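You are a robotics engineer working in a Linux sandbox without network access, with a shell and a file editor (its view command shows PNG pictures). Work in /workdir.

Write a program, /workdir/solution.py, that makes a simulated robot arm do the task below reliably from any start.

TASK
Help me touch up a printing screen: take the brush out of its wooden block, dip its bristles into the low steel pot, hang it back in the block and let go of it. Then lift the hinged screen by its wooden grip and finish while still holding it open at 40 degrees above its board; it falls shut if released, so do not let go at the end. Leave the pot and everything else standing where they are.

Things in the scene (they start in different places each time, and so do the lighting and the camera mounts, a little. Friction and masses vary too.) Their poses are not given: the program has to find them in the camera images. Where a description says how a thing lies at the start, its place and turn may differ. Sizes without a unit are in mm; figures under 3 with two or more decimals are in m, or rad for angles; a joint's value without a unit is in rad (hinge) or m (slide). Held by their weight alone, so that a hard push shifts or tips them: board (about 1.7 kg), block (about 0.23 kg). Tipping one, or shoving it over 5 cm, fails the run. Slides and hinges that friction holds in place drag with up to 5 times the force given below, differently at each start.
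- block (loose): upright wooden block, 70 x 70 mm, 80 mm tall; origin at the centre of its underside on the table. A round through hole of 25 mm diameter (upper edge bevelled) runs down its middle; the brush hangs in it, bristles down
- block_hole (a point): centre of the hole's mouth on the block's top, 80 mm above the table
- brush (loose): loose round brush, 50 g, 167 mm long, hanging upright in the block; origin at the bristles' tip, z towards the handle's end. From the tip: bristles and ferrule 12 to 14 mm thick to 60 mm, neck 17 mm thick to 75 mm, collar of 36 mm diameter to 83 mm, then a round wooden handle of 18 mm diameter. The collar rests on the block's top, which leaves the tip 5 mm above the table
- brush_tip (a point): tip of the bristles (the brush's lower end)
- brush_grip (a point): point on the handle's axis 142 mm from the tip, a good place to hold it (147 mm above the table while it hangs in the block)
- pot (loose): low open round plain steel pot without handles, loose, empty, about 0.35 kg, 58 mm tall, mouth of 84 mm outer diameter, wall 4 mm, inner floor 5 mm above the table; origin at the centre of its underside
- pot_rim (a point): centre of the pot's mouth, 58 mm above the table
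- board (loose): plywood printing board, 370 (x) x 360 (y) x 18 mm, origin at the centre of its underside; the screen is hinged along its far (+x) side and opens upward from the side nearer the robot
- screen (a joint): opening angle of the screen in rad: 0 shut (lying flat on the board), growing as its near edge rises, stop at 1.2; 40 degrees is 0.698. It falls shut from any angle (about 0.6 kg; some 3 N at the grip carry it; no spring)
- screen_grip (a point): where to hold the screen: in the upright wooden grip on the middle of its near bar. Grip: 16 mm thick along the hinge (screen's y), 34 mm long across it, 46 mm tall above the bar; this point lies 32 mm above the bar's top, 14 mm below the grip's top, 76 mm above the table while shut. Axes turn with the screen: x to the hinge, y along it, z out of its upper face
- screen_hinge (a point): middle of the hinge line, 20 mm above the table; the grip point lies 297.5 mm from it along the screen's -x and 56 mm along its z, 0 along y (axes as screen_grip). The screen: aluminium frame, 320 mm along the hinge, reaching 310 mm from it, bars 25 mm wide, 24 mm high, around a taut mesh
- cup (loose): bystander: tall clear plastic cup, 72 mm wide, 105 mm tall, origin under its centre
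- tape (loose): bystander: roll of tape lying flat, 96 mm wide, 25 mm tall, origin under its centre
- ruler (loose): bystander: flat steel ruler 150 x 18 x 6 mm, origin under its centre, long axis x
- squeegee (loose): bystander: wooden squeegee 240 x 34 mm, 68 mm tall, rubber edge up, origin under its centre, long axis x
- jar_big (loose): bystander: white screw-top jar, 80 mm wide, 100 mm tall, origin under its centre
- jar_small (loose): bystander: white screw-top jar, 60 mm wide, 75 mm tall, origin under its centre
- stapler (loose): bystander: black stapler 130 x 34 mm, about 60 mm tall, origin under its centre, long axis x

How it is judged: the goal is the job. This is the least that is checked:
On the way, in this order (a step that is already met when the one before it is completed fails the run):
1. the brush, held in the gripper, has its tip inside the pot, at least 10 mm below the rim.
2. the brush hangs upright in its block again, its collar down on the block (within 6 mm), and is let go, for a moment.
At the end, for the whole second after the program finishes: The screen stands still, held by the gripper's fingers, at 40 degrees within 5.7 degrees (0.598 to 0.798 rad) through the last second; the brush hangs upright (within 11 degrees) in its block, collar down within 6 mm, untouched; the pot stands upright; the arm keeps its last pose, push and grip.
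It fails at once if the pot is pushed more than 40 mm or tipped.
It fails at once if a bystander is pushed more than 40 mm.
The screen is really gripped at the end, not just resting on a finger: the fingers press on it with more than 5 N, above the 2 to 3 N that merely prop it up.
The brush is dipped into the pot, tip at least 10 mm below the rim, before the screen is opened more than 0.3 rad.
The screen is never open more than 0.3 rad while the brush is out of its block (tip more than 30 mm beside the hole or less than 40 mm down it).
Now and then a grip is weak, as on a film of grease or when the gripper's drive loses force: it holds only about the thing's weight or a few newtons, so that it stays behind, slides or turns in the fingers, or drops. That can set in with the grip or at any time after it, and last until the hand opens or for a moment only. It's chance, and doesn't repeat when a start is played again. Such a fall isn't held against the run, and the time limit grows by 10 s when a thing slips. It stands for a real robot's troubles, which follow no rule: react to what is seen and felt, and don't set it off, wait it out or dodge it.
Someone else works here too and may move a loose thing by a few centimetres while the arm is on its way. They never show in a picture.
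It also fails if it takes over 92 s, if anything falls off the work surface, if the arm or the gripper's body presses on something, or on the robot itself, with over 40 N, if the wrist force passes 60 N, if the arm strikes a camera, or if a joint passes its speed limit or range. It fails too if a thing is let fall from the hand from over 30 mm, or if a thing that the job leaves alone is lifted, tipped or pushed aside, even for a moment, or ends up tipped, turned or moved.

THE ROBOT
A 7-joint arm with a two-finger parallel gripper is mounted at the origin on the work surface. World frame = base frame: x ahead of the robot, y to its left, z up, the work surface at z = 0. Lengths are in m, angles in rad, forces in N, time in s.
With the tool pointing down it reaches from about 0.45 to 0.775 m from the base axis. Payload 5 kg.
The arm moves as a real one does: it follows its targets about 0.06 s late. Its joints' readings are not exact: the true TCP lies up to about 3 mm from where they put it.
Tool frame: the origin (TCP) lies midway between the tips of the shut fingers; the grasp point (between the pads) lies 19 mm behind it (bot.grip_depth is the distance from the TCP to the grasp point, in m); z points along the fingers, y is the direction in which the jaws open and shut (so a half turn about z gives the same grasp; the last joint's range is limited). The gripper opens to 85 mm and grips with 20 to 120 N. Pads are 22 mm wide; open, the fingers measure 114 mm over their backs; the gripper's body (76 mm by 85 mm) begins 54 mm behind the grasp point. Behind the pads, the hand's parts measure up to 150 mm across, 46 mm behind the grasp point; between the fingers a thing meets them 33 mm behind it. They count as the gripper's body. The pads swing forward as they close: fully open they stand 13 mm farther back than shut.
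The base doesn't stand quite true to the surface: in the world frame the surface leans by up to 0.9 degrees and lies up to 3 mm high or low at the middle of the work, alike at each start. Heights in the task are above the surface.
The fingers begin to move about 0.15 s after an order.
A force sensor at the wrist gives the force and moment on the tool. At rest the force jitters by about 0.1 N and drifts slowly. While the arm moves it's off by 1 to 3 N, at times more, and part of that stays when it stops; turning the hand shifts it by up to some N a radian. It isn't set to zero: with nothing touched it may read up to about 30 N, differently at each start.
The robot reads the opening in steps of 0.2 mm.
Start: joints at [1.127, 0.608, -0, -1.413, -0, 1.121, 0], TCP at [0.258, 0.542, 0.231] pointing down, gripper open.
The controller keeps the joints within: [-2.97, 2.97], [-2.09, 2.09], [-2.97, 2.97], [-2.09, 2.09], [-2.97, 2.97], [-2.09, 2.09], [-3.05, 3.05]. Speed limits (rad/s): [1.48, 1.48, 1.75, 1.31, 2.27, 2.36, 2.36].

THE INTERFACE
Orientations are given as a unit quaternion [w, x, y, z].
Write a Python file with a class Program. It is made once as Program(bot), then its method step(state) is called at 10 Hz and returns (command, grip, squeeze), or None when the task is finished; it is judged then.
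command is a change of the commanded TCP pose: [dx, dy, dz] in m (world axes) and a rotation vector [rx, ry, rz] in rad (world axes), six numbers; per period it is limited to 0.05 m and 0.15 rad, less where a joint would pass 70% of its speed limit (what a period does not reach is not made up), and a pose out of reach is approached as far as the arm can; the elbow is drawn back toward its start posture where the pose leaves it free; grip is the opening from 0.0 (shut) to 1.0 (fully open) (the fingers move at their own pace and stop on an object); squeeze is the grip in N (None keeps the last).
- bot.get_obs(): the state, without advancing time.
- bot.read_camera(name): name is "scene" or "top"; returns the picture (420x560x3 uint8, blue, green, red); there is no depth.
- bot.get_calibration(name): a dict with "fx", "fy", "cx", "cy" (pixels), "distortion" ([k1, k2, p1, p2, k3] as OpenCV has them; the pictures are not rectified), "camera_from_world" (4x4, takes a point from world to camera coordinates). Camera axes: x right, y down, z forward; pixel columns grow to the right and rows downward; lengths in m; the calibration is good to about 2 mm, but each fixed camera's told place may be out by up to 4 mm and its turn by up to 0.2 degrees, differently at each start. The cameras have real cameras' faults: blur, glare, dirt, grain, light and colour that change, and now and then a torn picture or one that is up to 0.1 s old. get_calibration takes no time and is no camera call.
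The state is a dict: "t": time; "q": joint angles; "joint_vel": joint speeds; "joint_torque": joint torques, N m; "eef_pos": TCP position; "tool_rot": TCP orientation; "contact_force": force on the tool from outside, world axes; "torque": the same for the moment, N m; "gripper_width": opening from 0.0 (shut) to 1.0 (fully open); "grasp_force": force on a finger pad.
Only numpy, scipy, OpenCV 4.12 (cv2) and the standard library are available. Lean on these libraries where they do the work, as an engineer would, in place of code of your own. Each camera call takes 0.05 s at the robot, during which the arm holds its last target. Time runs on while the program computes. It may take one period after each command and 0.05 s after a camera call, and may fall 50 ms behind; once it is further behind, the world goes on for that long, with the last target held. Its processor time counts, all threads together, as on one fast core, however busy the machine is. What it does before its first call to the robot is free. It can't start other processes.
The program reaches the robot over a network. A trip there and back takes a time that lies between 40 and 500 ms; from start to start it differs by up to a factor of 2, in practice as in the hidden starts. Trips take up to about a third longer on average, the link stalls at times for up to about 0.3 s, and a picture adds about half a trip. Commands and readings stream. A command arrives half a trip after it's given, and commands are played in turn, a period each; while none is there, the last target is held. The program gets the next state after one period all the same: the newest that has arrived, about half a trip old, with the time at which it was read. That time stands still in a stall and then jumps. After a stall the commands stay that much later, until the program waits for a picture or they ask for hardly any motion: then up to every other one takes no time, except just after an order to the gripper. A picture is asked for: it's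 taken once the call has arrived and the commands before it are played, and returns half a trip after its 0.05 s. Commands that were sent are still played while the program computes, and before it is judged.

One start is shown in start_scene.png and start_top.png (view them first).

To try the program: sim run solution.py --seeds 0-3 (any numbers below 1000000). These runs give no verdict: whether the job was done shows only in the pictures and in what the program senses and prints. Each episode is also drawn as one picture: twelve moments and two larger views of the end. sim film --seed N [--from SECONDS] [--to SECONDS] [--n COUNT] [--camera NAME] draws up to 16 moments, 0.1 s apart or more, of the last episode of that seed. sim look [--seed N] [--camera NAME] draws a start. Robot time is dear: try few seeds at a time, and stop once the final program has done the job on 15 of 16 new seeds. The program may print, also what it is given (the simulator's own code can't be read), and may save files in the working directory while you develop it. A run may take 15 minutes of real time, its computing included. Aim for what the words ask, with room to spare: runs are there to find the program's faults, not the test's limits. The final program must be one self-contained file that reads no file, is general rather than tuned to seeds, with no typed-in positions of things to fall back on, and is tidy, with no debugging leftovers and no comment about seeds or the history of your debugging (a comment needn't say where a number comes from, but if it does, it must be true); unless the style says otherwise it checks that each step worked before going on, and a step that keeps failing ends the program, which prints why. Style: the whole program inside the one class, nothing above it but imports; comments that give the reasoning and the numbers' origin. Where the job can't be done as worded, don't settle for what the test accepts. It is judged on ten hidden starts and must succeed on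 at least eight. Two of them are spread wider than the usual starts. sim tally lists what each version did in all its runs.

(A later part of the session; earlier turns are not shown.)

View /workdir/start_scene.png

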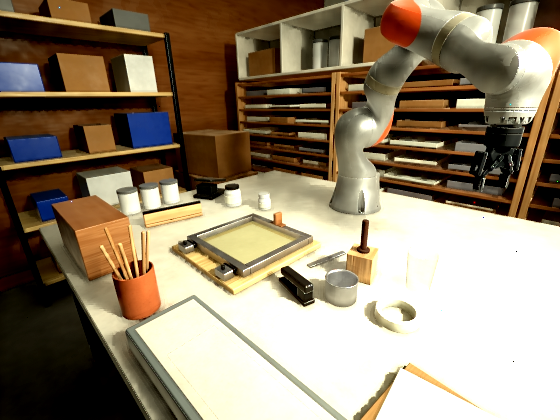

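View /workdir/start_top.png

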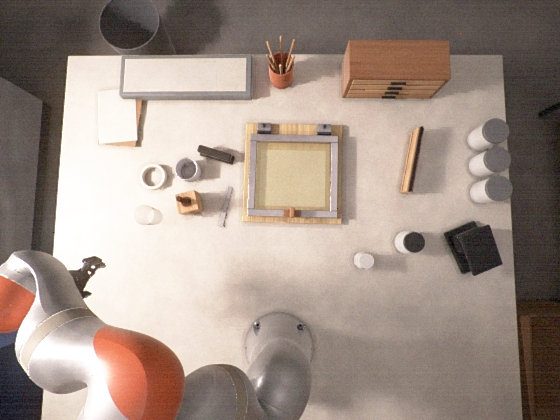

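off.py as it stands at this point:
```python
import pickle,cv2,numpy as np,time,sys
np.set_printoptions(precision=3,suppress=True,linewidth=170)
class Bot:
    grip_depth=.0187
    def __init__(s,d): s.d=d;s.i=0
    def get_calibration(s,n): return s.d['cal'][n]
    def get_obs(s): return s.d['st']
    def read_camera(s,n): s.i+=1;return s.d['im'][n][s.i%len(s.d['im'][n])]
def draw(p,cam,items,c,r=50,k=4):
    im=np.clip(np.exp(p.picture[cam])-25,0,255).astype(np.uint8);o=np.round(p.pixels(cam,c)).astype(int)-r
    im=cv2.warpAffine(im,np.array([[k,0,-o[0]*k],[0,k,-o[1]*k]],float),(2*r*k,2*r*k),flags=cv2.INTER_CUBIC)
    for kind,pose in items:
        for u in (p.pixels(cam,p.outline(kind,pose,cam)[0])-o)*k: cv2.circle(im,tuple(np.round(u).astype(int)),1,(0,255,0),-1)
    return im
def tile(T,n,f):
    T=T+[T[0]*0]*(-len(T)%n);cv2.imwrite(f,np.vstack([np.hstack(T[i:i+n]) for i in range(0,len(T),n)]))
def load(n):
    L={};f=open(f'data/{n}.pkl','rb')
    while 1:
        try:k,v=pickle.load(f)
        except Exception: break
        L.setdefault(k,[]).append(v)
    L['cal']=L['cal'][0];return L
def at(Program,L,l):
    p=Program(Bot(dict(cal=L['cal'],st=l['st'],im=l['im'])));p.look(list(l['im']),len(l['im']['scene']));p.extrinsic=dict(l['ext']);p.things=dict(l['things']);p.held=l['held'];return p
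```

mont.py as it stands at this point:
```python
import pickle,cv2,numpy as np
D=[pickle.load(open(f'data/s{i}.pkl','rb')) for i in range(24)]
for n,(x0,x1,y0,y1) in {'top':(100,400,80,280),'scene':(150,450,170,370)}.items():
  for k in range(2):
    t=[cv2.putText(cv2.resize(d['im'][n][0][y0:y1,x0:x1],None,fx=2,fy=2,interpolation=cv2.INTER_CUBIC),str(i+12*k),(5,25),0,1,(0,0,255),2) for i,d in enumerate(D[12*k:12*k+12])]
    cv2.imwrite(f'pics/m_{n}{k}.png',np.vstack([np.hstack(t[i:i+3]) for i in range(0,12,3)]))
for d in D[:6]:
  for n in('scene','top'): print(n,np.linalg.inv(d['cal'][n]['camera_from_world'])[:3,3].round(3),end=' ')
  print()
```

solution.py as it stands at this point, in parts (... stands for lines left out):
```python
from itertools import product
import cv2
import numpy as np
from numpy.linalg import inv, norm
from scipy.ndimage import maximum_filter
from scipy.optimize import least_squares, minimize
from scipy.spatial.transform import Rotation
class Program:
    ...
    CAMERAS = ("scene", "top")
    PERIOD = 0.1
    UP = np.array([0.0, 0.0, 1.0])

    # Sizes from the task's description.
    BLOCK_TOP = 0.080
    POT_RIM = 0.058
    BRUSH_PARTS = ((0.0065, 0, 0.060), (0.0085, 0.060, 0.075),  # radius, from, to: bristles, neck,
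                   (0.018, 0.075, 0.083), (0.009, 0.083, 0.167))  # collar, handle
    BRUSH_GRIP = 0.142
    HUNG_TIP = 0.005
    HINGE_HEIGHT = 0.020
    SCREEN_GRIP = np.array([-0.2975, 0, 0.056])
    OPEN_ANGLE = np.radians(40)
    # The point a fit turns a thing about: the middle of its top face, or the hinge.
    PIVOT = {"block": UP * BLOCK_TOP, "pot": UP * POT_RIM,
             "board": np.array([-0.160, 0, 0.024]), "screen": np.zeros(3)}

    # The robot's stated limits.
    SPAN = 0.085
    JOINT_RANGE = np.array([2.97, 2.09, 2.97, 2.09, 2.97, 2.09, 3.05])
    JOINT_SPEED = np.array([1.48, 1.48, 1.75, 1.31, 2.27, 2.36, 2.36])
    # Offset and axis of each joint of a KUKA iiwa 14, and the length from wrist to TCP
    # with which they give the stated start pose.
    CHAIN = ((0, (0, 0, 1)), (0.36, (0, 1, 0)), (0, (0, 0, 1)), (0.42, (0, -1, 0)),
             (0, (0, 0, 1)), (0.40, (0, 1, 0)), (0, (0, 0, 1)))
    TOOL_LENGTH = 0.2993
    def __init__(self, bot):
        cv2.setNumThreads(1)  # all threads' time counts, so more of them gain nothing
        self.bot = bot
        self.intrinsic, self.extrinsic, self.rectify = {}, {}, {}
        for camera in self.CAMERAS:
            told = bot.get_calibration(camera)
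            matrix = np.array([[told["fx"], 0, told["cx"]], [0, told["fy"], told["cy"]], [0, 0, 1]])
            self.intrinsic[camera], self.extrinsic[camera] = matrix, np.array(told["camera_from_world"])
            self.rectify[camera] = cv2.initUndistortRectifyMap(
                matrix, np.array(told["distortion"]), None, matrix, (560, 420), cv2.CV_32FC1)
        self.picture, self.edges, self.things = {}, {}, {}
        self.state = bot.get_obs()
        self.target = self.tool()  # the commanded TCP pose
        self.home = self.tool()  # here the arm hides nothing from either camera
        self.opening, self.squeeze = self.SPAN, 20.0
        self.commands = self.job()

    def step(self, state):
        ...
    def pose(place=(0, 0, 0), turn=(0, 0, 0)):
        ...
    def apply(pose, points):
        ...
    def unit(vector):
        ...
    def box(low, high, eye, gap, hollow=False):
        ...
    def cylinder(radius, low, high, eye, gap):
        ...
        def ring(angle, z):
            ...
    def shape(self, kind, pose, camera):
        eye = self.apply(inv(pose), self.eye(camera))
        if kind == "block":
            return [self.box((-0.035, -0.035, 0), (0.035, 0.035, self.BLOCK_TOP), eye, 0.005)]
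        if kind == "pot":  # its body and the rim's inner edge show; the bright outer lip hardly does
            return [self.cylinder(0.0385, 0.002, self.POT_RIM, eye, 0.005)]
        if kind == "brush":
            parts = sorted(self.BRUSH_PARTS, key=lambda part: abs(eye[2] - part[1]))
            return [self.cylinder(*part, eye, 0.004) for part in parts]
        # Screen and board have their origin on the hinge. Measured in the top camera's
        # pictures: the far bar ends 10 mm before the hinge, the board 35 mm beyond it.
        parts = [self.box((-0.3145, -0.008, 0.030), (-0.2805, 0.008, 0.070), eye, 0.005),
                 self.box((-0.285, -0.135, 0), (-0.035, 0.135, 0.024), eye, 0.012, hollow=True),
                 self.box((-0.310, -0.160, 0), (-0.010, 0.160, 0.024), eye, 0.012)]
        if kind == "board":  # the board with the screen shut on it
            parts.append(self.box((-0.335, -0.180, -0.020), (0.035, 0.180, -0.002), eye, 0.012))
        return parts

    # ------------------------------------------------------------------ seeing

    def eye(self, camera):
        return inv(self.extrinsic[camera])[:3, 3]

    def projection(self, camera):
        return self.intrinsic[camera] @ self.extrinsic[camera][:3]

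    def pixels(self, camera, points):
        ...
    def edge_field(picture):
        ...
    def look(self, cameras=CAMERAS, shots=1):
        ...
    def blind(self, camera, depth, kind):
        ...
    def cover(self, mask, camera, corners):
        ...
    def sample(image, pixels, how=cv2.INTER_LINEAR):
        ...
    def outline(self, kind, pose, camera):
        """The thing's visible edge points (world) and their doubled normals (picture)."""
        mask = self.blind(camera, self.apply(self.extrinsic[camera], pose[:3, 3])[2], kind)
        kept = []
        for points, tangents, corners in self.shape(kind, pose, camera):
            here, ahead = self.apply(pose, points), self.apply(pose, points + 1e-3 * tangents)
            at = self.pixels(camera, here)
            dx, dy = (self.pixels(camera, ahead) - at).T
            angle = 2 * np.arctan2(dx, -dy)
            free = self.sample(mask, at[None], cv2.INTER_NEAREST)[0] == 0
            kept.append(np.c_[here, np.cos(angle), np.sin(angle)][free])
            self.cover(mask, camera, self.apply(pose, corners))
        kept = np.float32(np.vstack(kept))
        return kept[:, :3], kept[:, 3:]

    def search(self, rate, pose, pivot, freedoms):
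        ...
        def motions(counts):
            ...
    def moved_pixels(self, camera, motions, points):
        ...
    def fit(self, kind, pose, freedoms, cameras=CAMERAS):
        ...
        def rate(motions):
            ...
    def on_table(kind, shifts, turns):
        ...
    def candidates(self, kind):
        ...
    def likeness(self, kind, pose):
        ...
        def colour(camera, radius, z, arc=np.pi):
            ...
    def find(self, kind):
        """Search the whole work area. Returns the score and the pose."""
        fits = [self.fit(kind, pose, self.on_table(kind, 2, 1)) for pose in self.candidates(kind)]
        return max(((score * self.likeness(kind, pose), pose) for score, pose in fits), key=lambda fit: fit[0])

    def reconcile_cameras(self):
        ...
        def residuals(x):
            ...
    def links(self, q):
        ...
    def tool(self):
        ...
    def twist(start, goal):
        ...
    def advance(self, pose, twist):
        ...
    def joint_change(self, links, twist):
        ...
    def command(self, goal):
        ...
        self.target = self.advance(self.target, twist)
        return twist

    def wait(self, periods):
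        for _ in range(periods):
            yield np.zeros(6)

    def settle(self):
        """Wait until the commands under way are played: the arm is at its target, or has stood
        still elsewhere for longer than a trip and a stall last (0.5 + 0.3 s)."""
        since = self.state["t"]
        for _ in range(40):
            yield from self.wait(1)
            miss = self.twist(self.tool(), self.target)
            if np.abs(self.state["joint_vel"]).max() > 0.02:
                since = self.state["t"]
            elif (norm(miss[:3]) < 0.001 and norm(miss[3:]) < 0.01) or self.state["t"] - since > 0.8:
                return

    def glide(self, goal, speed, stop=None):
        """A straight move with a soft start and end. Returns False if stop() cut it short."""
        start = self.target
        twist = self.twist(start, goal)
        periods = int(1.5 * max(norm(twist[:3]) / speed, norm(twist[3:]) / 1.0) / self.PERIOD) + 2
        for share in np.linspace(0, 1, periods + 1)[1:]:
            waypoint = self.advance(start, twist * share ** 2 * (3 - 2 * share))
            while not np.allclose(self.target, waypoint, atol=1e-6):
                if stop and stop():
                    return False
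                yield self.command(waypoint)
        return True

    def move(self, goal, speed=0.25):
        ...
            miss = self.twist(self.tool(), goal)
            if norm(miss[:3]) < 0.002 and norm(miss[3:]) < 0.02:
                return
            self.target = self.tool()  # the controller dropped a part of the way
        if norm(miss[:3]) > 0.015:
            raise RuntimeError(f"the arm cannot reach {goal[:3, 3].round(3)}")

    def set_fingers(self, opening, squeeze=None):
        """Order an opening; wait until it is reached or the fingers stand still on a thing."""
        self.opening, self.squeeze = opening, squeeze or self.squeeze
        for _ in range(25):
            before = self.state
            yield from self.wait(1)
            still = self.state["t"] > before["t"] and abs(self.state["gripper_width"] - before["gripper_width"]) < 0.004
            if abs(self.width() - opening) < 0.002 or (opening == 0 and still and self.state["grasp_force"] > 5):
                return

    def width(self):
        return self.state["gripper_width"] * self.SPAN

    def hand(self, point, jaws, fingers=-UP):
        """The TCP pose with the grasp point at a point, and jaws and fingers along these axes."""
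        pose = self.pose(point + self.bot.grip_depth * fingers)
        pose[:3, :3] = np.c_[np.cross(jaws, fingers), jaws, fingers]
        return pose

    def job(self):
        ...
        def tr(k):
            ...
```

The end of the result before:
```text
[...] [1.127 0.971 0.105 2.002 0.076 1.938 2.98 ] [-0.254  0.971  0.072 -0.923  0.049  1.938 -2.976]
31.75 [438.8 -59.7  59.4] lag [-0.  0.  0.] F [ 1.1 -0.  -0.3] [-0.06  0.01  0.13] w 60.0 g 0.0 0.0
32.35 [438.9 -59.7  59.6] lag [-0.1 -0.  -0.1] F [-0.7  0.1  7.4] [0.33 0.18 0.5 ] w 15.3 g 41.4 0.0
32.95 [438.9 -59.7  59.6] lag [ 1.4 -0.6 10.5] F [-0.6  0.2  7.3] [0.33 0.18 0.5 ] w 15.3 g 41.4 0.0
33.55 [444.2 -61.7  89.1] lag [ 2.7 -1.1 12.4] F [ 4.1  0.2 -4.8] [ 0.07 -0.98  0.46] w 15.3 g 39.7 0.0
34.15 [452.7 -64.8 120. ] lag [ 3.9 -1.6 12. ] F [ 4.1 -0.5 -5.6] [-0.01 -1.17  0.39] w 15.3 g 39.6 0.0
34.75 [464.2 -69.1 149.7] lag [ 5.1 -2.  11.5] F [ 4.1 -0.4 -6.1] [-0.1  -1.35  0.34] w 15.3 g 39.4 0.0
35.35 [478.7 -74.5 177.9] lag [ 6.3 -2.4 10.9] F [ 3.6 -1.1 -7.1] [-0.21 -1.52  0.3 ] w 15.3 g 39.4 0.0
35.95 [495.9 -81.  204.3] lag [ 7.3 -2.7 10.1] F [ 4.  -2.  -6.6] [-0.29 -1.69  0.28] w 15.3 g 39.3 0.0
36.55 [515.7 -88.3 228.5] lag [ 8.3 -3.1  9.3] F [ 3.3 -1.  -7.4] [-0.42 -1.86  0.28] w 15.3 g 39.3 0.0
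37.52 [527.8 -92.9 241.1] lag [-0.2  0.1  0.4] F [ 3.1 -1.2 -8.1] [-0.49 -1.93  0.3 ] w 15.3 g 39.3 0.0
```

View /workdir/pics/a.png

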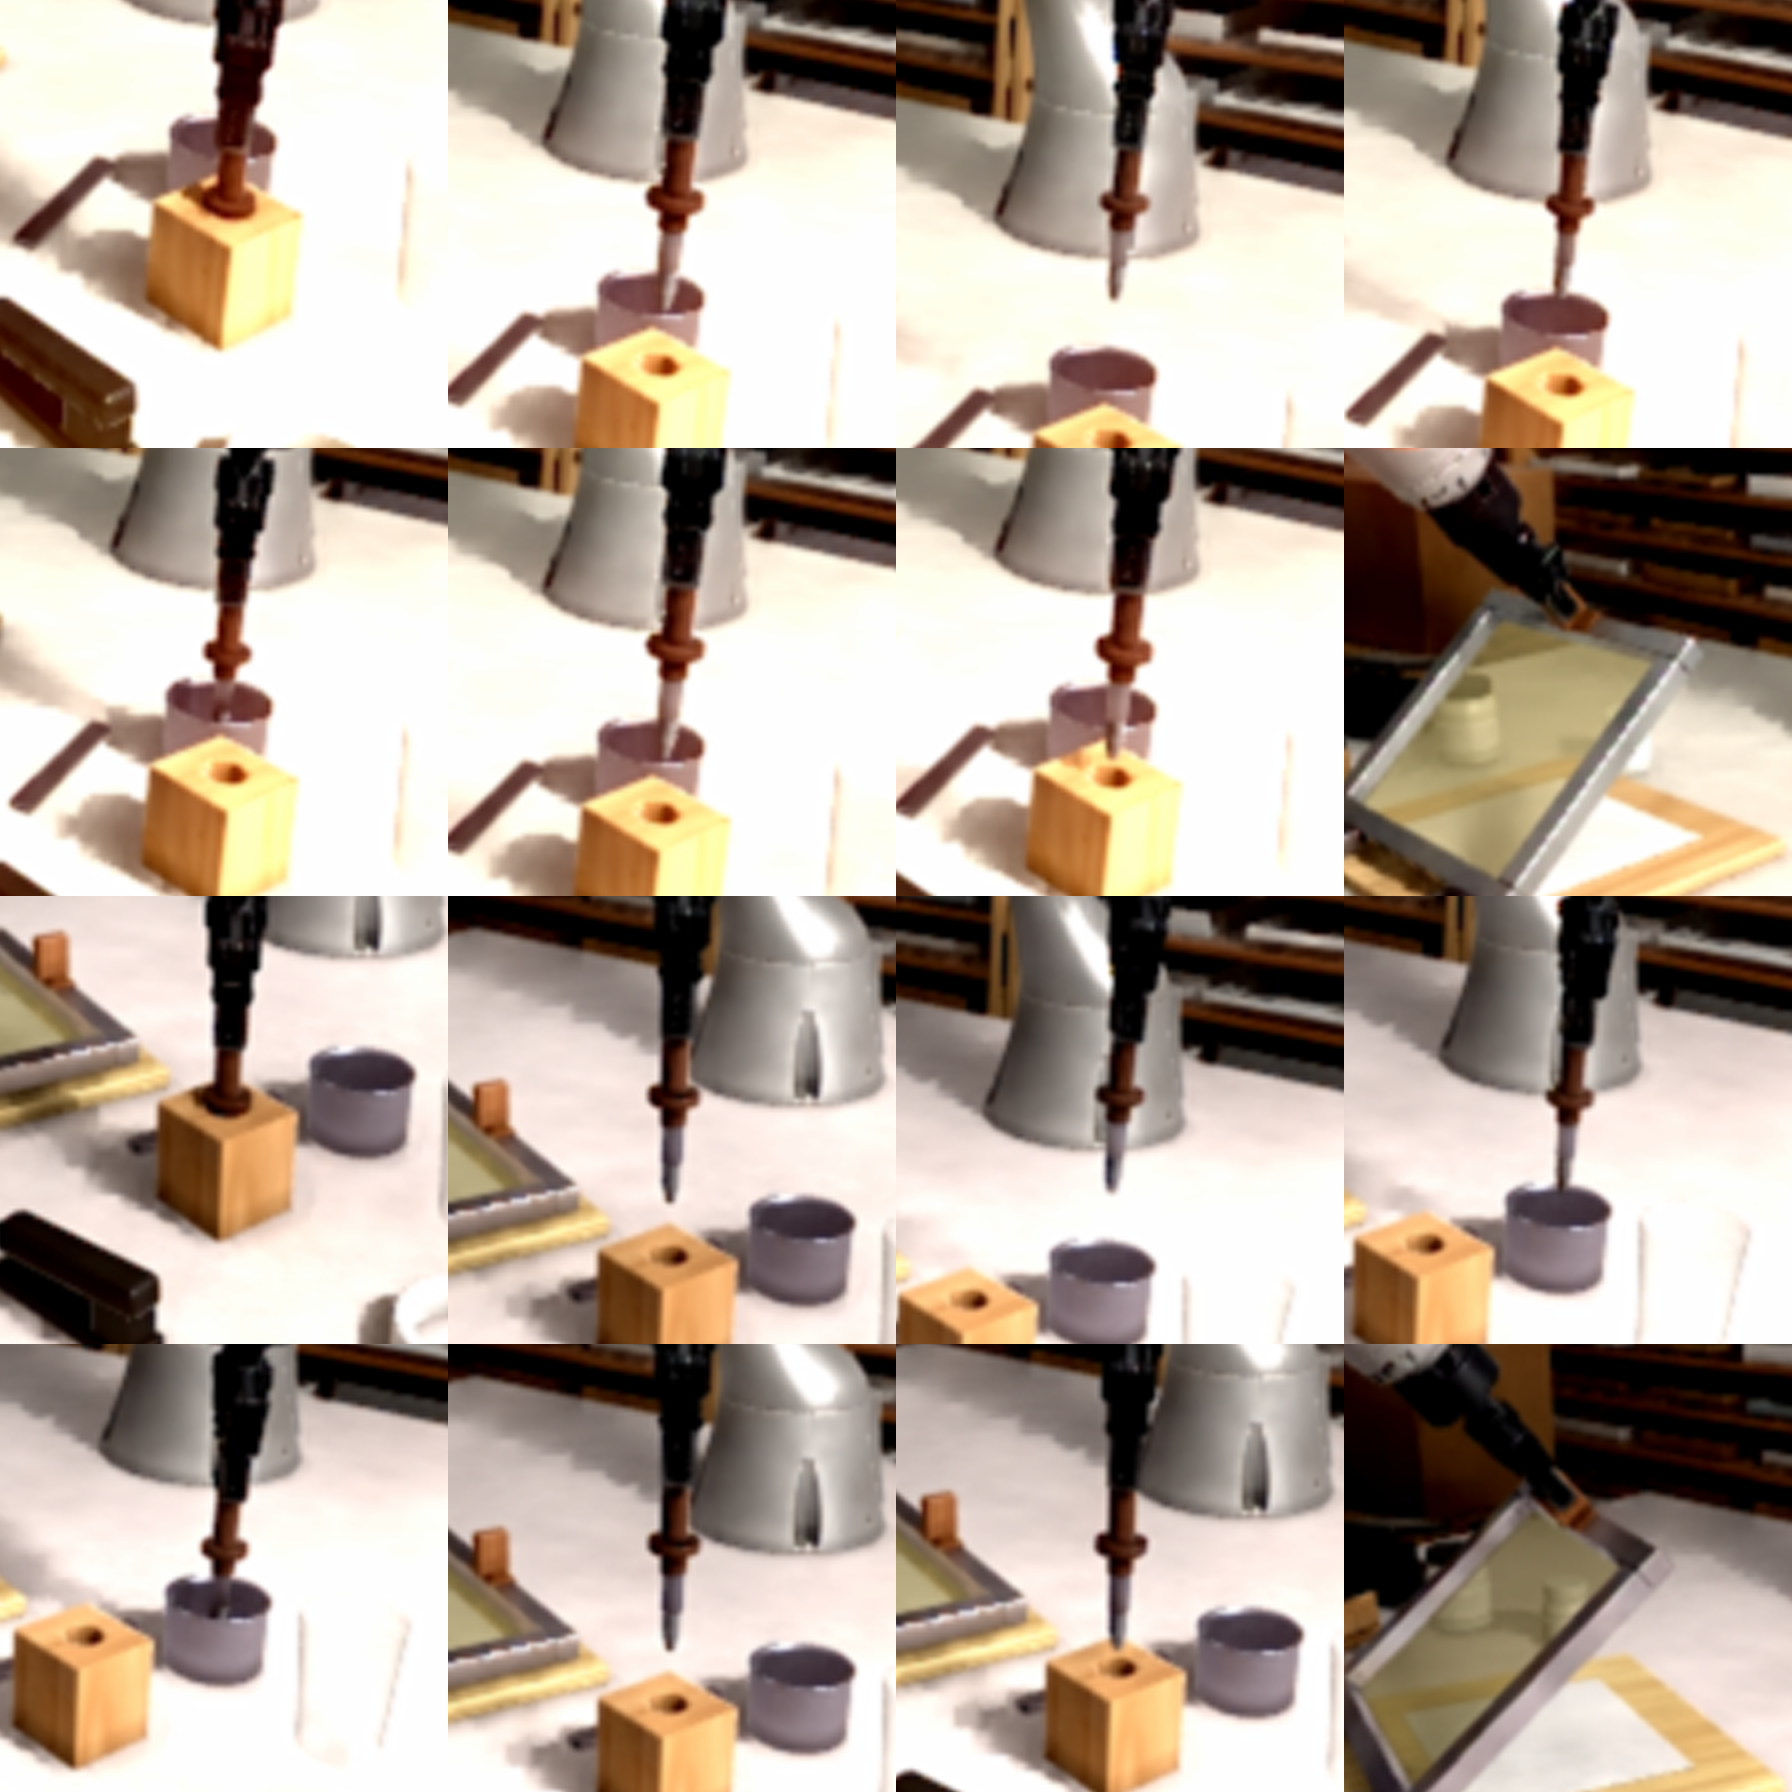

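```bash
cd /workdir; python3 - <<'E'
def sub(f,a,b):
    s=open(f).read();assert a in s,a;open(f,'w').write(s.replace(a,b))
h='src/head.py'
sub(h,'''    BRUSH_PARTS = ((0.0065, 0, 0.060), (0.0085, 0.060, 0.075),  # radius, from, to: bristles, neck,''','''    BRUSH_PARTS = ((0.006, 0, 0.060), (0.0085, 0.060, 0.075),  # radius, from, to: bristles, neck,''')
sub(h,'''    # The point a fit turns a thing about: the middle of its top face, or the hinge.
    PIVOT = {"block": UP * BLOCK_TOP, "pot": UP * POT_RIM,
             "board": np.array([-0.160, 0, 0.024]), "screen": np.zeros(3)}
''','''    # The point a fit turns a thing about: the middle of its top face, the hinge, the grip.
    PIVOT = {"block": UP * BLOCK_TOP, "pot": UP * POT_RIM, "board": np.array([-0.160, 0, 0.024]),
             "screen": np.zeros(3), "brush": UP * BRUSH_GRIP}
    SEEN = 0.3  # least score of a fit; outlines on the right thing were measured at 0.4 to 0.8
    CARRY_TIP = 0.122  # the carried tip clears the tallest bystander, the cup of 105 mm
    TRAVEL = 0.200  # the empty hand's TCP clears the hanging brush, which ends at 172 mm
''')
sub(h,'''        self.picture, self.edges, self.things = {}, {}, {}
''','''        self.picture, self.edges, self.first_picture = {}, {}, {}
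        self.things, self.scores = {}, {}  # latest pose and first score of board, block and pot
        self.held = None  # the brush's pose in the tool frame while it is in the hand
        self.dipped = False
''')
v='src/vision.py'
sub(v,'''            kept.append(np.c_[here''','''            if kind == "brush":
                free &= ~self.within("block", here) & ~self.within("pot", here)
            kept.append(np.c_[here''')
sub(v,'''    # ------------------------------------------------------------------ seeing
''','''    def within(self, kind, points, margin=0.0):
        """Which points lie in the space that a standing thing takes up?"""
        x, y, z = self.apply(inv(self.things[kind]), points).T
        if kind == "block":
            return np.max([abs(x) - 0.035, abs(y) - 0.035, z - self.BLOCK_TOP + 0.001], 0) < margin
        if kind == "pot":
            return np.max([np.hypot(x, y) - 0.042, z - self.POT_RIM], 0) < margin
        frame = np.max([abs(x + 0.160) - 0.150, abs(y) - 0.160], 0)
        bars = np.max([abs(frame + 0.0125) - 0.0125, z - 0.024], 0)
        return (bars < margin) | ((np.max([abs(x + 0.150) - 0.185, abs(y) - 0.180], 0) < margin) & (z < -0.002))

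    # ------------------------------------------------------------------ seeing
''')
open(v,'a').write('''    def survey(self):
        """Find everything. The shiny pot has the vaguest edges, so it comes after the cameras agree."""
        told = dict(self.extrinsic)
        for _ in range(3):
            self.things, self.extrinsic = {}, dict(told)
            self.look(shots=3)
            for kind in ("board", "block"):
                self.things[kind] = self.find(kind)
            self.reconcile_cameras()
            self.things["pot"] = self.find("pot")
            for kind, pose in self.things.items():
                self.scores[kind], self.things[kind] = self.fit(kind, pose, self.on_table(kind, 1, 1))
            faintest = min(self.scores, key=self.scores.get)
            if self.scores[faintest] > self.SEEN:
                self.first_picture = dict(self.picture)
                return
        raise RuntimeError(f"cannot find the {faintest}")

    def track(self, kind):
        """Look again at a thing and return how far it has moved. A single picture may only
        confirm that it is still there; any doubt takes three and a search over 75 mm each way."""
        before = self.things[kind]
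        self.look()
        score, pose = self.fit(kind, before, self.on_table(kind, 1, 1))
        if score < 0.85 * self.scores[kind] or norm((pose - before)[:3, 3]) > 0.003:
            for _ in range(3):
                self.look(shots=3)
                pose = self.fit(kind, before, self.on_table(kind, 25, 3))[1]
                for _ in range(2):  # what is hidden changes with the pose
                    score, pose = self.fit(kind, pose, self.on_table(kind, 4, 6))
                if score > self.SEEN:
                    break
                score, pose = self.fit(kind, self.find(kind), self.on_table(kind, 1, 1))
                if score > 0.8 * self.scores[kind]:
                    break
            else:
                raise RuntimeError(f"lost sight of the {kind}")
        self.things[kind] = pose
        return norm((pose - before)[:3, 3])

''')
sub(v,'''Search the whole work area. Returns the score and the pose.''','''Search the whole work area for the thing's pose.''')
sub(v,'''return max(((score * self.likeness(kind, pose), pose) for score, pose in fits), key=lambda fit: fit[0])''','''return max(fits, key=lambda fit: fit[0] * self.likeness(kind, fit[1]))[1]''')
m='src/motion.py'
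s=open(m).read();a=s.index("    def glide");b=s.index("    def set_fingers")
s=s[:a]+'''    def between(self, start, goal, share):
        """A pose on the way. The way bends around the base: a chord would come too near it."""
        pose = self.advance(start, self.twist(start, goal) * share)
        a, b = complex(*start[:2, 3]), complex(*goal[:2, 3])
        place = a * (b / a) ** share
        pose[:2, 3] = place.real, place.imag
        return pose

    def joints(self, pose):
        """Joint angles for a TCP pose with the elbow up, where the controller draws it."""
        (shoulder, _), (upper, _), (fore, _) = self.CHAIN[1::2]
        x, y, z = self.apply(pose, (0, 0, -self.TOOL_LENGTH)) - shoulder * self.UP
        bend = np.arccos(np.clip((x * x + y * y + z * z - upper ** 2 - fore ** 2) / (2 * upper * fore), -1, 1))
        lean = np.arctan2(np.hypot(x, y), z) - np.arctan2(fore * np.sin(bend), upper + fore * np.cos(bend))
        forearm = Rotation.from_euler("ZY", (np.arctan2(y, x), lean + bend))
        wrist = forearm.inv() * Rotation.from_matrix(pose[:3, :3] * (-1, -1, 1))
        return np.r_[np.arctan2(y, x), lean, 0, -bend, wrist.as_euler("ZYZ")]

    def margin(self, *poses):
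        """Least room (rad) to a joint's limit, a straight elbow or a straight wrist along a way."""
        q = np.unwrap([self.joints(self.between(a, b, share))
                       for a, b in zip(poses, poses[1:]) for share in np.linspace(0, 1, 6)], axis=0)
        return min((self.JOINT_RANGE - np.abs(q)).min(), -q[:, 3].max() - 0.2, q[:, 5].min() - 0.25)

    def glide(self, goal, speed, stop=None):
        """A move with a soft start and end, unless stop() cuts it short."""
        start = self.target
        twist = self.twist(start, goal)
        periods = int(1.5 * max(norm(twist[:3]) / speed, norm(twist[3:]) / 1.2) / self.PERIOD) + 2
        for share in np.linspace(0, 1, periods + 1)[1:]:
            waypoint = self.between(start, goal, share ** 2 * (3 - 2 * share))
            while not np.allclose(self.target, waypoint, atol=1e-6):
                if stop and stop():
                    return
                yield self.command(waypoint)

    def move(self, goal, speed=0.3):
        """A move through free space, checked against the arm's own reading. Returns False, having
        backed off, if it meets 15 N: well above the sensor's error, a quarter of the limit."""
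        start, rest = self.target, self.state["contact_force"]

        def bumped():
            turned = norm(self.twist(start, self.tool())[3:])  # turning shifts the sensor's zero
            return norm(self.state["contact_force"] - rest) > 15 + 6 * turned

        for _ in range(3):
            yield from self.glide(goal, speed, bumped)
            yield from self.settle(bumped)
            if bumped():
                yield from self.glide(start, 0.3)
                yield from self.settle()
                return False
            miss = self.twist(self.tool(), goal)
            if norm(miss[:3]) < 0.001 and norm(miss[3:]) < 0.01:
                break
            self.target = self.tool()  # the controller dropped a part of the way
        if norm(miss[:3]) > 0.015:
            raise RuntimeError(f"the arm cannot reach {goal[:3, 3].round(3)}")
        return True

    def raised(self, pose, by):
        return self.pose(by * self.UP) @ pose

    def travel(self, goal, height=TRAVEL):
        """Up until the TCP is at least that high, across, and down to the goal."""
        for corner in (self.target, goal):
            if corner[2, 3] < height - 0.002:
                yield from self.glide(self.raised(corner, height - corner[2, 3]), 0.35)
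        if not (yield from self.move(goal)):
            raise RuntimeError("something is in the arm's way")

    def feel_down(self, depth, lead=0.0014):
        """Lower the hand by that much; returns the force if it touches on the way, else None.

        Contact was measured at 22 N/mm and readings come late, so the target never leads
        the last reading by more than `lead`: about 35 N at worst, however the link stalls."""
        self.target = self.tool()
        rest, floor = self.state["contact_force"], self.target[2, 3] - depth
        for _ in range(150):
            force, height = self.state["contact_force"] - rest, self.state["eef_pos"][2]
            if force[2] > 4:  # in motion the sensor errs by up to 3 N
                yield self.command(self.raised(self.target, height + 0.0002 - self.target[2, 3]))
                return force
            if height < floor + 0.0003:
                break
            step = max(floor, height - lead) - self.target[2, 3]
            yield self.command(self.raised(self.target, np.clip(step, -lead / 2.5, 0)))
        return None

'''+s[b:]
s=s.replace("def settle(self):","def settle(self, stop=None):").replace('''            yield from self.wait(1)
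            miss''','''            if stop and stop():
                return
            yield from self.wait(1)
            miss''')
s=s.replace('''    def hand(self''','''    def gripping(self):
        """Handle (18 mm) and screen grip (16 mm) both hold the fingers apart and press the pads."""
        return 0.011 < self.width() < 0.023 and self.state["grasp_force"] > 10

    def hand(self''')
open(m,'w').write(s)
E
cat > src/brush.py <<'E'
    # ------------------------------------------------------------------ seeing the brush

    def sight(self, place):
        """Level direction from a place to the scene camera. With the jaws along it, the ways in
        which the brush can slip between the pads all lie across that camera's view."""
        return self.unit((self.eye("scene") - place) * (1, 1, 0))

    def brush_in_block(self):
        """The brush's pose if the latest pictures show it upright in the hole, else None."""
        hung = self.pose(self.things["block"][:3, 3] + self.HUNG_TIP * self.UP)
        across = np.cross(self.UP, self.sight(hung[:3, 3]))
        freedoms = [((*0.002 * across, 0, 0, 0), 3), ((0, 0, 0.003, 0, 0, 0), 6)]
        score, pose = self.fit("brush", hung, freedoms, ["scene"])
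        return pose if score > self.SEEN else None

    def brush_in_hand(self):
        """Update self.held from the latest scene picture; False if the brush is gone.
        As in track(), a change only counts once three more pictures show it."""
        for sure in (False, True):
            if self.width() < 0.008:
                break
            tool = self.tool()
            before, jaws = tool @ self.held, tool[:3, 1]
            score, pose = 0, before
            for slides, swings in ((14, 40 if sure else 4), (1, 1)):
                axis = pose[:3, 2]
                freedoms = [((*0.0025 * np.cross(jaws, axis), 0, 0, 0), 3),
                            ((*0.003 * axis, 0, 0, 0), slides), ((0, 0, 0, *0.03 * jaws), swings)]
                score, pose = self.fit("brush", pose, freedoms, ["scene"])
            slip = norm((pose - before)[:3, 3])
            if score > self.SEEN and (sure or slip < 0.003):
                self.held = inv(tool) @ pose
                if slip > 0.008:
                    self.squeeze = 80.0  # it is sliding: hold it harder
                return True
            if not sure:
                self.look(["scene"], 3)
        if self.width() < 0.008:
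            self.held = None
        return self.held is not None  # unseen but felt: the last estimate stands

    def handle_map(self, camera):
        """0..1 for each pixel: is it on something narrow, dark and reddish that was not there at first?"""
        picture, disc = self.picture[camera], cv2.getStructuringElement(cv2.MORPH_ELLIPSE, (17, 17))
        change = picture - self.first_picture[camera]
        new = norm(change - cv2.blur(change, (61, 61)), axis=2)  # the blur takes out changes of light
        dark = cv2.morphologyEx(picture[..., 1], cv2.MORPH_BLACKHAT, disc)
        red = cv2.morphologyEx(picture[..., 2] - picture[..., 1], cv2.MORPH_TOPHAT, disc)
        return np.float32(np.tanh(new / 0.4) * np.tanh(dark / 0.5 + red / 0.3) * np.interp(red, (0.03, 0.15), (0.3, 1)))

    def fallen_brush(self):
        """The pose of a brush that lies or leans anywhere, or None. Rods of every height and direction
        are laid through the likeliest spots of the top picture; the best are fitted, either way round."""
        maps = {camera: cv2.GaussianBlur(self.handle_map(camera), (0, 0), 1.2) for camera in self.CAMERAS}

        def evidence(points):
            """Of rods given as rows of points."""
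            return np.prod([self.sample(maps[camera], self.pixels(camera, points)).mean(1)
                            for camera in self.CAMERAS], 0)

        plan = np.dstack([*np.mgrid[0.1:0.95:0.003, -0.8:0.8:0.003], np.full((284, 534), 0.012)])
        spots = cv2.GaussianBlur(self.sample(maps["top"] * (1 - self.blind("top", 1.2, "brush")),
                                             self.pixels("top", plan)), (0, 0), 3)
        peaks = sorted(np.argwhere(spots == maximum_filter(spots, 25)), key=lambda at: -spots[tuple(at)])
        turns = Rotation.from_euler("ZY", list(product(range(0, 360, 8), range(20, 91, 10))), degrees=True)
        axes = turns.apply(self.UP)
        rods = []
        for at in peaks[:3]:
            spot = plan[tuple(at)]
            ray = self.eye("top") - spot
            for rise, shift in product(np.arange(0, 0.11, 0.006), np.arange(-0.045, 0.046, 0.015)):
                through = spot + ray * rise / ray[2]
                points = through + axes[:, None] * (shift + np.linspace(-0.05, 0.05, 11))[:, None]
                scores = evidence(points) * (points[:, 0, 2] > 0)
                best = scores.argmax()
                rods.append((scores[best], points[best, 5], turns[best].as_rotvec()))
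        fits = []
        for (_, middle, turn), flip in product(sorted(rods, key=lambda rod: -rod[0])[:3], (0, np.pi)):
            # The red wood runs from 60 to 167 mm, so its middle is 113 mm from the tip.
            pose = self.pose(middle, turn) @ self.pose(turn=(flip, 0, 0)) @ self.pose((0, 0, -0.113))
            for slides in (6, 1):
                x, y, z = pose[:3, :3].T
                score, pose = self.fit("brush", pose, [
                    ((*0.003 * x, 0, 0, 0), 1), ((*0.003 * y, 0, 0, 0), 1), ((*0.003 * z, 0, 0, 0), slides),
                    ((0, 0, 0, *0.04 * x), 2), ((0, 0, 0, *0.04 * y), 2)])
            fits.append((score, pose))
        score, pose = max(fits, key=lambda fit: fit[0])
        return pose if score > self.SEEN else None

E
cat > src/job.py <<'E'
    # ------------------------------------------------------------------ the brush

    def upright_holds(self, held, tip):
        """The two TCP poses that hold the brush upright with its tip there, jaws along the line of sight."""
        axis = held[:3, 2]
        jaws = self.unit(np.array([0, 1, 0]) - axis[1] * axis)
        in_tool = self.pose(held[:3, 3])
        in_tool[:3, :3] = np.c_[jaws, np.cross(axis, jaws), axis]
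        x, y, _ = self.sight(tip)
        return [self.pose(tip, (0, 0, np.arctan2(y, x) + half)) @ inv(in_tool) for half in (0, np.pi)]

    def over(self, kind, height, aside=0.0):
        """The TCP pose that puts the tip on a thing's axis (or that far towards the camera)."""
        foot = self.things[kind][:3, 3]
        holds = self.upright_holds(self.held, foot + height * self.UP + aside * self.sight(foot))
        return max(holds, key=lambda hold: min(self.margin(self.target, hold), 0.05)
                   - 0.02 * norm(self.twist(self.target, hold)[3:]))

    def tip_from(self, kind):
        return (self.tool() @ self.held - self.things[kind])[:3, 3]

    def line_up(self, kind, height, aside=0.0):
        """Bring the tip over a thing until the pictures agree; False if the brush is lost."""
        for _ in range(4):
            goal = self.over(kind, height, aside)
            if norm(self.tip_from(kind)[:2]) > 0.01:
                # Whichever way the brush points, it is clear once the TCP is as high as over the goal.
                yield from self.travel(goal, goal[2, 3] + self.CARRY_TIP - height)
            else:
                yield from self.move(goal)
            self.track(kind)
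            if not self.brush_in_hand():
                return False
            miss = self.tip_from(kind) - height * self.UP - aside * self.sight(self.things[kind][:3, 3])
            if norm(miss) < 0.005:  # the next move takes out the rest
                return True
        raise RuntimeError(f"the brush does not stay over the {kind}")

    def take_from_block(self):
        """Grip the hanging brush from above. False if it is not there."""
        def grasp(tip):
            options = [self.hand(tip + self.BRUSH_GRIP * self.UP, side * self.sight(tip)) for side in (1, -1)]
            return max(options, key=lambda pose: min(self.margin(self.target, pose), 0.05)
                       - 0.02 * norm(self.twist(self.target, pose)[3:]))

        self.opening = self.SPAN
        for _ in range(4):
            hover = grasp(self.things["block"][:3, 3])
            yield from self.travel(self.raised(hover, self.TRAVEL - hover[2, 3]))
            if self.track("block") > 0.005:
                continue
            brush = self.brush_in_block()
            if brush is None:
                self.look(["scene"], 3)
                brush = self.brush_in_block()
            if brush is None:
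                return False
            if not (yield from self.move(grasp(brush[:3, 3]), 0.15)) or self.track("block") > 0.005:
                continue
            before = self.things["block"]
            yield from self.set_fingers(0, 40.0)
            if not self.gripping():
                yield from self.set_fingers(self.SPAN)
                continue
            # If closing dragged the block along, the hand stands off by that much plus the neck's 4 mm of play.
            self.track("block")
            jaws = self.target[:3, 1]
            drag = (self.things["block"] - before)[:3, 3] @ jaws
            off = drag + 0.004 * np.sign(drag) if abs(drag) > 0.002 else drag
            self.held = inv(self.tool()) @ self.pose(off * jaws) @ brush
            return True
        raise RuntimeError("cannot get a grip on the hanging brush")

    def plan_pickup(self, brush, opening):
        """A grasp of the fallen brush. Leaning the hand towards the handle's end makes it easier to
        stand the brush up afterwards, but brings the hand's body down among the other things."""
        half = opening / 2
        # The hand's outline as half sizes along x and y at distances behind the TCP, from its description.
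        sections = ((0.011, half + 0.008, 0), (0.011, half + 0.015, 0.02), (0.014, half + 0.02, 0.04),
                    (0.02, half + 0.04, 0.065), (0.038, 0.06, 0.08), (0.038, 0.043, 0.12), (0.05, 0.05, 0.17))
        body = np.array([(i * x, j * y, -z) for x, y, z in sections
                         for i, j in product((-1, 0, 1), (-1, -0.7, 0, 0.7, 1)) if j or z > 0.05])
        # Bystanders are not modelled; where they stand, the first top picture has edges.
        clutter = cv2.blur(norm(self.edge_field(self.first_picture["top"]), axis=2), (5, 5))
        axis, floor = brush[:3, 2], self.things["block"][2, 3]
        level = self.unit(np.cross(self.UP, axis))
        next_tip = self.things["block" if self.dipped else "pot"][:3, 3] + self.CARRY_TIP * self.UP
        options = []
        for lean, roll, side in product(np.radians((0, 15, 30, 45)), (0, -0.35, 0.35), (1, -1)):
            rolled = Rotation.from_rotvec(roll * axis)
            fingers = (rolled * Rotation.from_rotvec(lean * level)).apply(-self.UP)
            places = []
            for along in (0.142, 0.130, 0.118, 0.154):
                grasp = self.hand(self.apply(brush, along * self.UP), side * rolled.apply(level), fingers)
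                sunk = floor + 0.002 - self.apply(grasp, body)[:, 2].min()
                grasp = grasp @ self.pose((0, 0, max(sunk, 0) / fingers[2]))  # back along the fingers
                points = self.apply(grasp, body)
                hits = sum(self.within(kind, points, room).any() for kind in self.things for room in (0, 0.003, 0.008))
                busy = self.sample(clutter, self.pixels("top", points)[None])[0] * (points[:, 2] < 0.11)
                places.append((2 * hits + 10 * np.mean(busy > 0.35) + 100 * max(sunk - 0.016, 0)
                               + 15 * abs(along - 0.137), grasp))
            cost, grasp = min(places, key=lambda place: place[0])
            above = self.raised(grasp, self.TRAVEL - grasp[2, 3])
            room = min(self.margin(self.target, above, grasp), max(
                self.margin(above, hold, self.raised(hold, -self.CARRY_TIP))
                for hold in self.upright_holds(inv(grasp) @ brush, next_tip)))
            options.append((cost + np.arccos(-fingers @ axis) + abs(roll) + 20 * max(0.05 - room, 0), grasp))
        cost, grasp = min(options, key=lambda option: option[0])
        if cost > 7:  # more than it costs to run into a known thing
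            raise RuntimeError("the fallen brush lies where the hand cannot get at it")
        return grasp

    def pick_up(self):
        """Step out of the cameras' way, find the brush and grip it wherever it has fallen."""
        opening = 0.045  # 13 mm to spare on each side of the handle, yet slim among the bystanders
        yield from self.set_fingers(opening)
        yield from self.travel(self.home)
        self.look(shots=3)
        for kind in self.things:
            self.track(kind)
        if self.brush_in_block() is not None:
            yield from self.take_from_block()
            return
        last = None
        for _ in range(6):  # it may still be rolling
            self.look(shots=3)
            brush = self.fallen_brush()
            if brush is not None and last is not None and norm(self.apply(brush - last, self.PIVOT["brush"])) < 0.006:
                break
            last = brush
        if brush is None:
            raise RuntimeError("cannot find the fallen brush")
        grasp = self.plan_pickup(brush, opening)
        yield from self.travel(self.raised(grasp, 0.06))
        if not (yield from self.move(self.raised(grasp, 0.006), 0.08)):
            return
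        # The half open pads stand about 3 mm back; feel whether they have the room to swing forward.
        yield from self.feel_down(0.010, 0.001)
        yield from self.glide(self.raised(self.target, 0.004), 0.05)
        yield from self.set_fingers(0, 40.0)
        if self.gripping():
            self.held = inv(self.tool()) @ brush
            self.held[:3, 3] -= (0, self.apply(self.held, self.PIVOT["brush"])[1], 0)  # the pads centre it

    def dip(self):
        """Lower the tip to 20 mm above the pot's floor, 33 mm below its rim, and see that it is there."""
        if not (yield from self.line_up("pot", self.CARRY_TIP)):
            return
        if (yield from self.move(self.over("pot", 0.025), 0.15)):
            self.track("pot")
            if not self.brush_in_hand():
                return
            tip = self.tip_from("pot")
            self.dipped = norm(tip[:2]) < 0.033 and tip[2] < self.POT_RIM - 0.02
        yield from self.glide(self.raised(self.target, self.CARRY_TIP - self.tip_from("pot")[2]), 0.25)

    def hang(self):
        """Put the brush back, feeling past the places where it could land on the block: tip, neck, collar.
        The camera cannot tell an error along its line of sight, so retries step along that line."""
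        if not (yield from self.line_up("block", self.CARRY_TIP)):
            return
        for aside in (0, 0.005, -0.005, 0.010, -0.010):
            if not (yield from self.line_up("block", self.BLOCK_TOP + 0.012, aside)):
                return
            if (yield from self.move(self.over("block", self.BLOCK_TOP + 0.005, aside), 0.05)):
                if (yield from self.feel_down(0.013)) is None:
                    # The neck arrives 15 mm before the collar; stop 5 mm short of that.
                    if (yield from self.move(self.over("block", self.HUNG_TIP + 0.020, aside), 0.05)):
                        break
            yield from self.glide(self.over("block", self.BLOCK_TOP + 0.012, aside), 0.1)
            yield from self.settle()
        else:
            raise RuntimeError("the brush does not go into the hole")
        if self.gripping():
            yield from self.feel_down(0.025)
        yield from self.set_fingers(0.060)
        self.held = None

    def hangs(self):
        """Let go, draw the hand up, and see whether the collar is down (to 4 of the 6 mm allowed)."""
        yield from self.set_fingers(0.060)
        yield from self.move(self.raised(self.target, max(self.TRAVEL - self.target[2, 3], 0)))
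        for _ in range(3):
            self.track("block")
            brush = self.brush_in_block()
            if brush is not None and (brush - self.things["block"])[2, 3] < self.HUNG_TIP + 0.004:
                return True
        return False

    def touch_up(self):
        """Take, dip, hang. Whenever the brush gets away, go on from where it is found."""
        yield from self.take_from_block()
        for _ in range(5):
            if self.held is None:
                self.track("block")
                if self.brush_in_block() is None or not (yield from self.take_from_block()):
                    yield from self.pick_up()
            if self.held is not None and not self.dipped:
                yield from self.dip()
            if self.held is not None and self.dipped:
                yield from self.hang()
                if (yield from self.hangs()):
                    return
        raise RuntimeError("the brush could not be " + ("hung back" if self.dipped else "dipped"))

    # ------------------------------------------------------------------ the screen

    def swung(self, pose, angle):
        """A pose carried along as the screen opens by that angle."""
        hinge = self.things["board"]
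        return hinge @ self.pose(turn=(0, angle, 0)) @ inv(hinge) @ pose

    def screen_grasp(self):
        """Jaws along the hinge, 2 mm above the grip point to keep the fingertips off the grip's foot.
        The hand will turn with the screen; it starts as nearly upright as both ends of the arc allow."""
        board = self.things["board"]
        point, hinge = self.apply(board, self.SCREEN_GRIP) + 0.002 * self.UP, board[:3, 1]

        def grasp(pitch):  # jaws along minus y leave the last joint near its middle
            return self.hand(point, -hinge, Rotation.from_rotvec(pitch * hinge).apply(-self.UP))

        def merit(pitch):
            return min(self.margin(grasp(pitch), self.swung(grasp(pitch), self.OPEN_ANGLE)), 0.2) - 0.1 * abs(pitch)

        return grasp(max(np.linspace(-0.5, 0.5, 21), key=merit))

    def grip_screen(self):
        self.opening = 0.070
        for _ in range(5):
            hover = self.raised(self.screen_grasp(), 0.05)  # fingertips 20 mm above the grip
            if norm((hover - self.target)[:2, 3]) > 0.005:
                if self.margin(self.target, self.raised(hover, 0.1)) < -0.1:
                    yield from self.unwind()
                yield from self.travel(hover)
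            else:
                yield from self.move(hover)
            if self.track("board") > 0.005:
                continue
            if not (yield from self.move(self.screen_grasp(), 0.1)) or self.track("board") > 0.005:
                continue
            rest = self.state["contact_force"]
            yield from self.set_fingers(0, 50.0)
            if self.gripping():
                return rest
            yield from self.set_fingers(0.070)
        raise RuntimeError("cannot get a grip on the screen")

    def unwind(self):
        """Point the hand down with its last joint in the middle, lest the shortest turn pass that joint's limit."""
        x, y, z = self.target[:3, 3]
        yield from self.travel(self.hand(np.array([x, y, z + self.bot.grip_depth]), self.unit(np.array([y, -x, 0]))))

    def swing(self, angle, rest):
        """Turn the hand about the hinge, giving way to forces that the hinge does not let through.
        The gain is a quarter of the contact's 22 N/mm each period, slow enough for the link's delay;
        the first 8 N are left to the screen's weight and the sensor's error."""
        start, give = self.target, np.zeros(3)
        hinge, axis = self.things["board"][:3, 3], self.things["board"][:3, 1]
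        for share in np.linspace(0, 1, int(abs(angle) / 0.02) + 4)[1:]:
            if self.width() < 0.008:
                break
            goal = self.swung(start, angle * share ** 2 * (3 - 2 * share))
            force = self.state["contact_force"] - rest
            along = self.unit(np.cross(axis, goal[:3, 3] - hinge))
            if force @ along * np.sign(angle) < -25:  # the screen itself takes some 3 N
                break
            force = force - (force @ along) * along
            give += 1.2e-5 * max(norm(force) - 8, 0) * self.unit(force)
            yield self.command(self.pose(give) @ goal)
        yield from self.settle()

    def screen_angle(self, expected):
        """The opening as the scene camera sees it, or None if the screen is not near that angle."""
        self.look(["scene"], 3)
        board = self.things["board"]
        score, pose = self.fit("screen", self.swung(board, expected), [((0, 0, 0, *0.008 * board[:3, 1]), 25)], ["scene"])
        return self.twist(board, pose)[3:] @ board[:3, 1] if score > 0.2 else None

    def open_screen(self):
        """Lift, then check that the screen came along and stands still. If it has slipped in the
        fingers (0.03 rad is 9 mm), set it down and grip again; if it fell, just grip again."""
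        for _ in range(4):
            rest = yield from self.grip_screen()
            shut = self.tool()
            yield from self.swing(self.OPEN_ANGLE, rest)
            turned = self.twist(shut, self.tool())[3:] @ self.things["board"][:3, 1]
            if self.width() > 0.008:
                first, second = (self.screen_angle(turned) or turned for _ in range(2))
                if self.gripping() and abs(second - self.OPEN_ANGLE) < 0.03 and first - second < 0.007:
                    return
                yield from self.swing(0.025 - second, rest)  # lets go 7 mm above the board
            yield from self.set_fingers(0.070)
        raise RuntimeError("the screen keeps slipping from the fingers")

    def job(self):
        self.survey()
        yield from self.touch_up()
        yield from self.open_screen()
E
cat >> src/log.py <<'E'
_fit=Base.fit
def fit(s,*a,**k):
    r=_fit(s,*a,**k);s.ls=round(r[0],2);return r
Base.fit=fit
mm=lambda v:(1e3*np.asarray(v)).round(1)
trace('survey',lambda s,a,r,o:{k:(round(s.scores[k],2),s.things[k][:3,3].round(3).tolist()) for k in s.things})
trace('track',lambda s,a,r,o:f'{a[0]} {s.ls} {mm((s.things[a[0]]-o[a[0]])[:2,3])}'+(' MOVED' if r>.005 else ''))
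trace('brush_in_block',lambda s,a,r,o:f"{s.ls} {None if r is None else mm((r-s.things['block'])[:3,3])}")
trace('brush_in_hand',lambda s,a,r,o:f"{s.ls} {mm(s.held[:3,3])} {s.held[:3,2]} w{s.width()*1e3:.1f} g{s.state['grasp_force']:.0f}" if r else 'LOST')
trace('fallen_brush',lambda s,a,r,o:f"{s.ls} {None if r is None else (r[:3,3],r[:3,2])}")
trace('plan_pickup',lambda s,a,r,o:f"{r[:3,3]} f{r[:3,2]} j{r[:3,1]}")
trace('screen_angle',lambda s,a,r,o:f"{s.ls} hand {a[0]:.3f} seen {r} w{s.width()*1e3:.1f} g{s.state['grasp_force']:.0f}")
_fd=Base.feel_down;_mv=Base.move
def fd(s,*a):
    z=s.state['eef_pos'][2];r=yield from _fd(s,*a);print('%.1f'%s.state['t'],'feel',mm(z-s.state['eef_pos'][2]),r);return r
def mv(s,*a):
    r=yield from _mv(s,*a)
    if not r: print('%.1f'%s.state['t'],'BUMP')
    return r
Base.feel_down=fd;Base.move=mv
E
cat src/head.py src/vision.py src/brush.py src/motion.py src/job.py > solution.py
cat > t4.py <<'E'
from off import *
from solution import Program
_fit=Program.fit
def fit(s,*a,**k):
    r=_fit(s,*a,**k);s.ls=round(r[0],2);return r
Program.fit=fit
for i in range(24):
    p=Program(Bot(pickle.load(open(f'data/s{i}.pkl','rb'))));p.survey();b=p.brush_in_block();g=p.screen_grasp()
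    print(i,np.array(list(p.scores.values())),p.things['pot'][:2,3],p.ls,(b-p.things['block'])[:3,3]*1e3,g[:3,2],'%.2f'%p.margin(g,p.swung(g,.7)))
print(p.joints(p.tool()))
for n in('r3','r4'):
    L=load(n);p=at(Program,L,L['looks'][3]);h=np.linalg.inv(p.tool())@p.pose(p.things['block'][:3,3]+[0,0,.005])
    for l in L['looks'][4:11]:
        p=at(Program,L,l);p.held=h;p.brush_in_hand();print(p.ls,p.held[:3,3]*1e3,p.held[:3,2],end=' ');p.brush_in_block();print('inblock',p.ls)
    p=at(Program,L,L['looks'][-1]);print(p.screen_angle(.65),p.ls)
E
OPENBLAS_NUM_THREADS=1 python3 t4.py
```

```text
0 [0.502 0.558 0.503] [0.426 0.321] 0.63 [ 0.363 -0.829  4.792] [ 0.047 -0.016 -0.999] 0.13
1 [0.569 0.548 0.725] [0.506 0.402] 0.64 [ 0.529 -0.536  1.59 ] [-0.049 -0.007 -0.999] 0.13
2 [0.541 0.581 0.669] [0.378 0.246] 0.56 [ 0.284 -0.532  2.703] [ 0.049 -0.008 -0.999] 0.11
3 [0.581 0.57  0.616] [0.433 0.266] 0.56 [ 0.123 -0.234  2.44 ] [-0.1    0.005 -0.995] 0.12
4 [0.548 0.622 0.701] [0.428 0.283] 0.61 [ 0.832 -1.15   3.261] [ 0.  0. -1.] 0.09
5 [0.561 0.516 0.709] [0.509 0.385] 0.65 [ 0.311 -0.49   4.114] [ 0.  0. -1.] 0.11
6 [0.585 0.506 0.564] [0.612 0.342] 0.58 [ 0.219 -0.283  2.222] [ 0.1   -0.008 -0.995] 0.12
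7 [0.555 0.62  0.714] [0.357 0.378] 0.62 [ 0.32  -0.416  1.952] [ 0.049 -0.008 -0.999] 0.11
8 [0.57  0.472 0.672] [0.475 0.347] 0.59 [-0.277  0.412  3.02 ] [ 0.  0. -1.] 0.14
9 [0.537 0.438 0.721] [0.459 0.216] 0.57 [ 0.514 -1.116  4.067] [ 0.096  0.028 -0.995] 0.18
10 [0.543 0.613 0.73 ] [0.431 0.203] 0.62 [-0.06   0.125  5.339] [ 0.099 -0.011 -0.995] 0.12
11 [0.545 0.63  0.605] [0.675 0.2  ] 0.62 [ 0.237 -0.466  3.501] [-0.047  0.016 -0.999] 0.07
12 [0.542 0.541 0.625] [0.427 0.248] 0.59 [ 0.513 -0.756  1.698] [ 0.  0. -1.] 0.10
13 [0.564 0.508 0.684] [0.405 0.297] 0.66 [ 0.28  -0.365  3.211] [ 0.  0. -1.] 0.11
14 [0.603 0.52  0.683] [0.665 0.239] 0.62 [ 0.152 -0.259  1.332] [ 0.  0. -1.] 0.15
15 [0.594 0.652 0.678] [0.569 0.279] 0.65 [-0.055  0.134  3.647] [ 0.047 -0.017 -0.999] 0.10
16 [0.546 0.574 0.696] [0.477 0.245] 0.67 [ 0.362 -0.783  3.467] [ 0.  0. -1.] 0.11
17 [0.56  0.633 0.671] [0.575 0.281] 0.6 [-0.351  0.749  4.153] [ 0.094 -0.032 -0.995] 0.14
18 [0.597 0.547 0.715] [0.565 0.333] 0.6 [ 0.408 -0.929  2.415] [-0.086  0.05  -0.995] 0.08
19 [0.548 0.632 0.68 ] [0.581 0.226] 0.62 [ 0.318 -0.694  2.523] [-0.049  0.011 -0.999] 0.08
20 [0.605 0.594 0.654] [0.522 0.278] 0.59 [ 0.458 -0.894  3.45 ] [ 0.  0. -1.] 0.12
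21 [0.557 0.585 0.674] [0.561 0.378] 0.64 [ 0.794 -1.279  2.919] [ 0.047 -0.018 -0.999] 0.10
22 [0.567 0.568 0.5  ] [0.55  0.327] 0.56 [ 0.055 -0.156  3.864] [ 0.05  -0.001 -0.999] 0.14
23 [0.535 0.557 0.632] [0.411 0.273] 0.63 [ 0.619 -0.655  3.427] [ 0.  0. -1.] 0.08
[ 1.127  0.608  0.    -1.413  0.     1.12   0.   ]
0.5 [  0.303   0.021 122.653] [ 0.008 -0.    -1.   ] inblock 0.15
0.5 [  0.192   0.021 124.57 ] [ 0.007 -0.    -1.   ] inblock 0.08
0.49 [  1.578   0.021 122.348] [-0.005 -0.    -1.   ] inblock 0.1
0.33 [  2.987   0.021 123.689] [-0.026 -0.    -1.   ] inblock 0.11
0.54 [  0.247   0.021 122.522] [ 0.009 -0.    -1.   ] inblock 0.16
0.45 [  0.439   0.021 122.253] [ 0.004 -0.    -1.   ] inblock 0.24
0.6 [ -1.903   0.022 127.785] [ 0.018 -0.    -1.   ] inblock 0.55
0.7122499999999999 0.48
0.55 [  0.325   0.015 121.139] [-0.024 -0.    -1.   ] inblock 0.29
0.5 [ -0.168   0.015 121.693] [-0.011 -0.    -1.   ] inblock 0.14
0.47 [  2.269   0.015 121.568] [-0.051 -0.    -0.999] inblock 0.13
0.36 [ -3.281   0.015 122.083] [ 0.022 -0.    -1.   ] inblock 0.13
0.57 [  0.727   0.015 121.109] [-0.029 -0.    -1.   ] inblock 0.28
0.56 [ -0.138   0.015 120.385] [-0.006 -0.    -1.   ] inblock 0.32
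0.51 [  4.892   0.015 123.387] [-0.071 -0.    -0.997] inblock 0.54
0.6965 0.56
```

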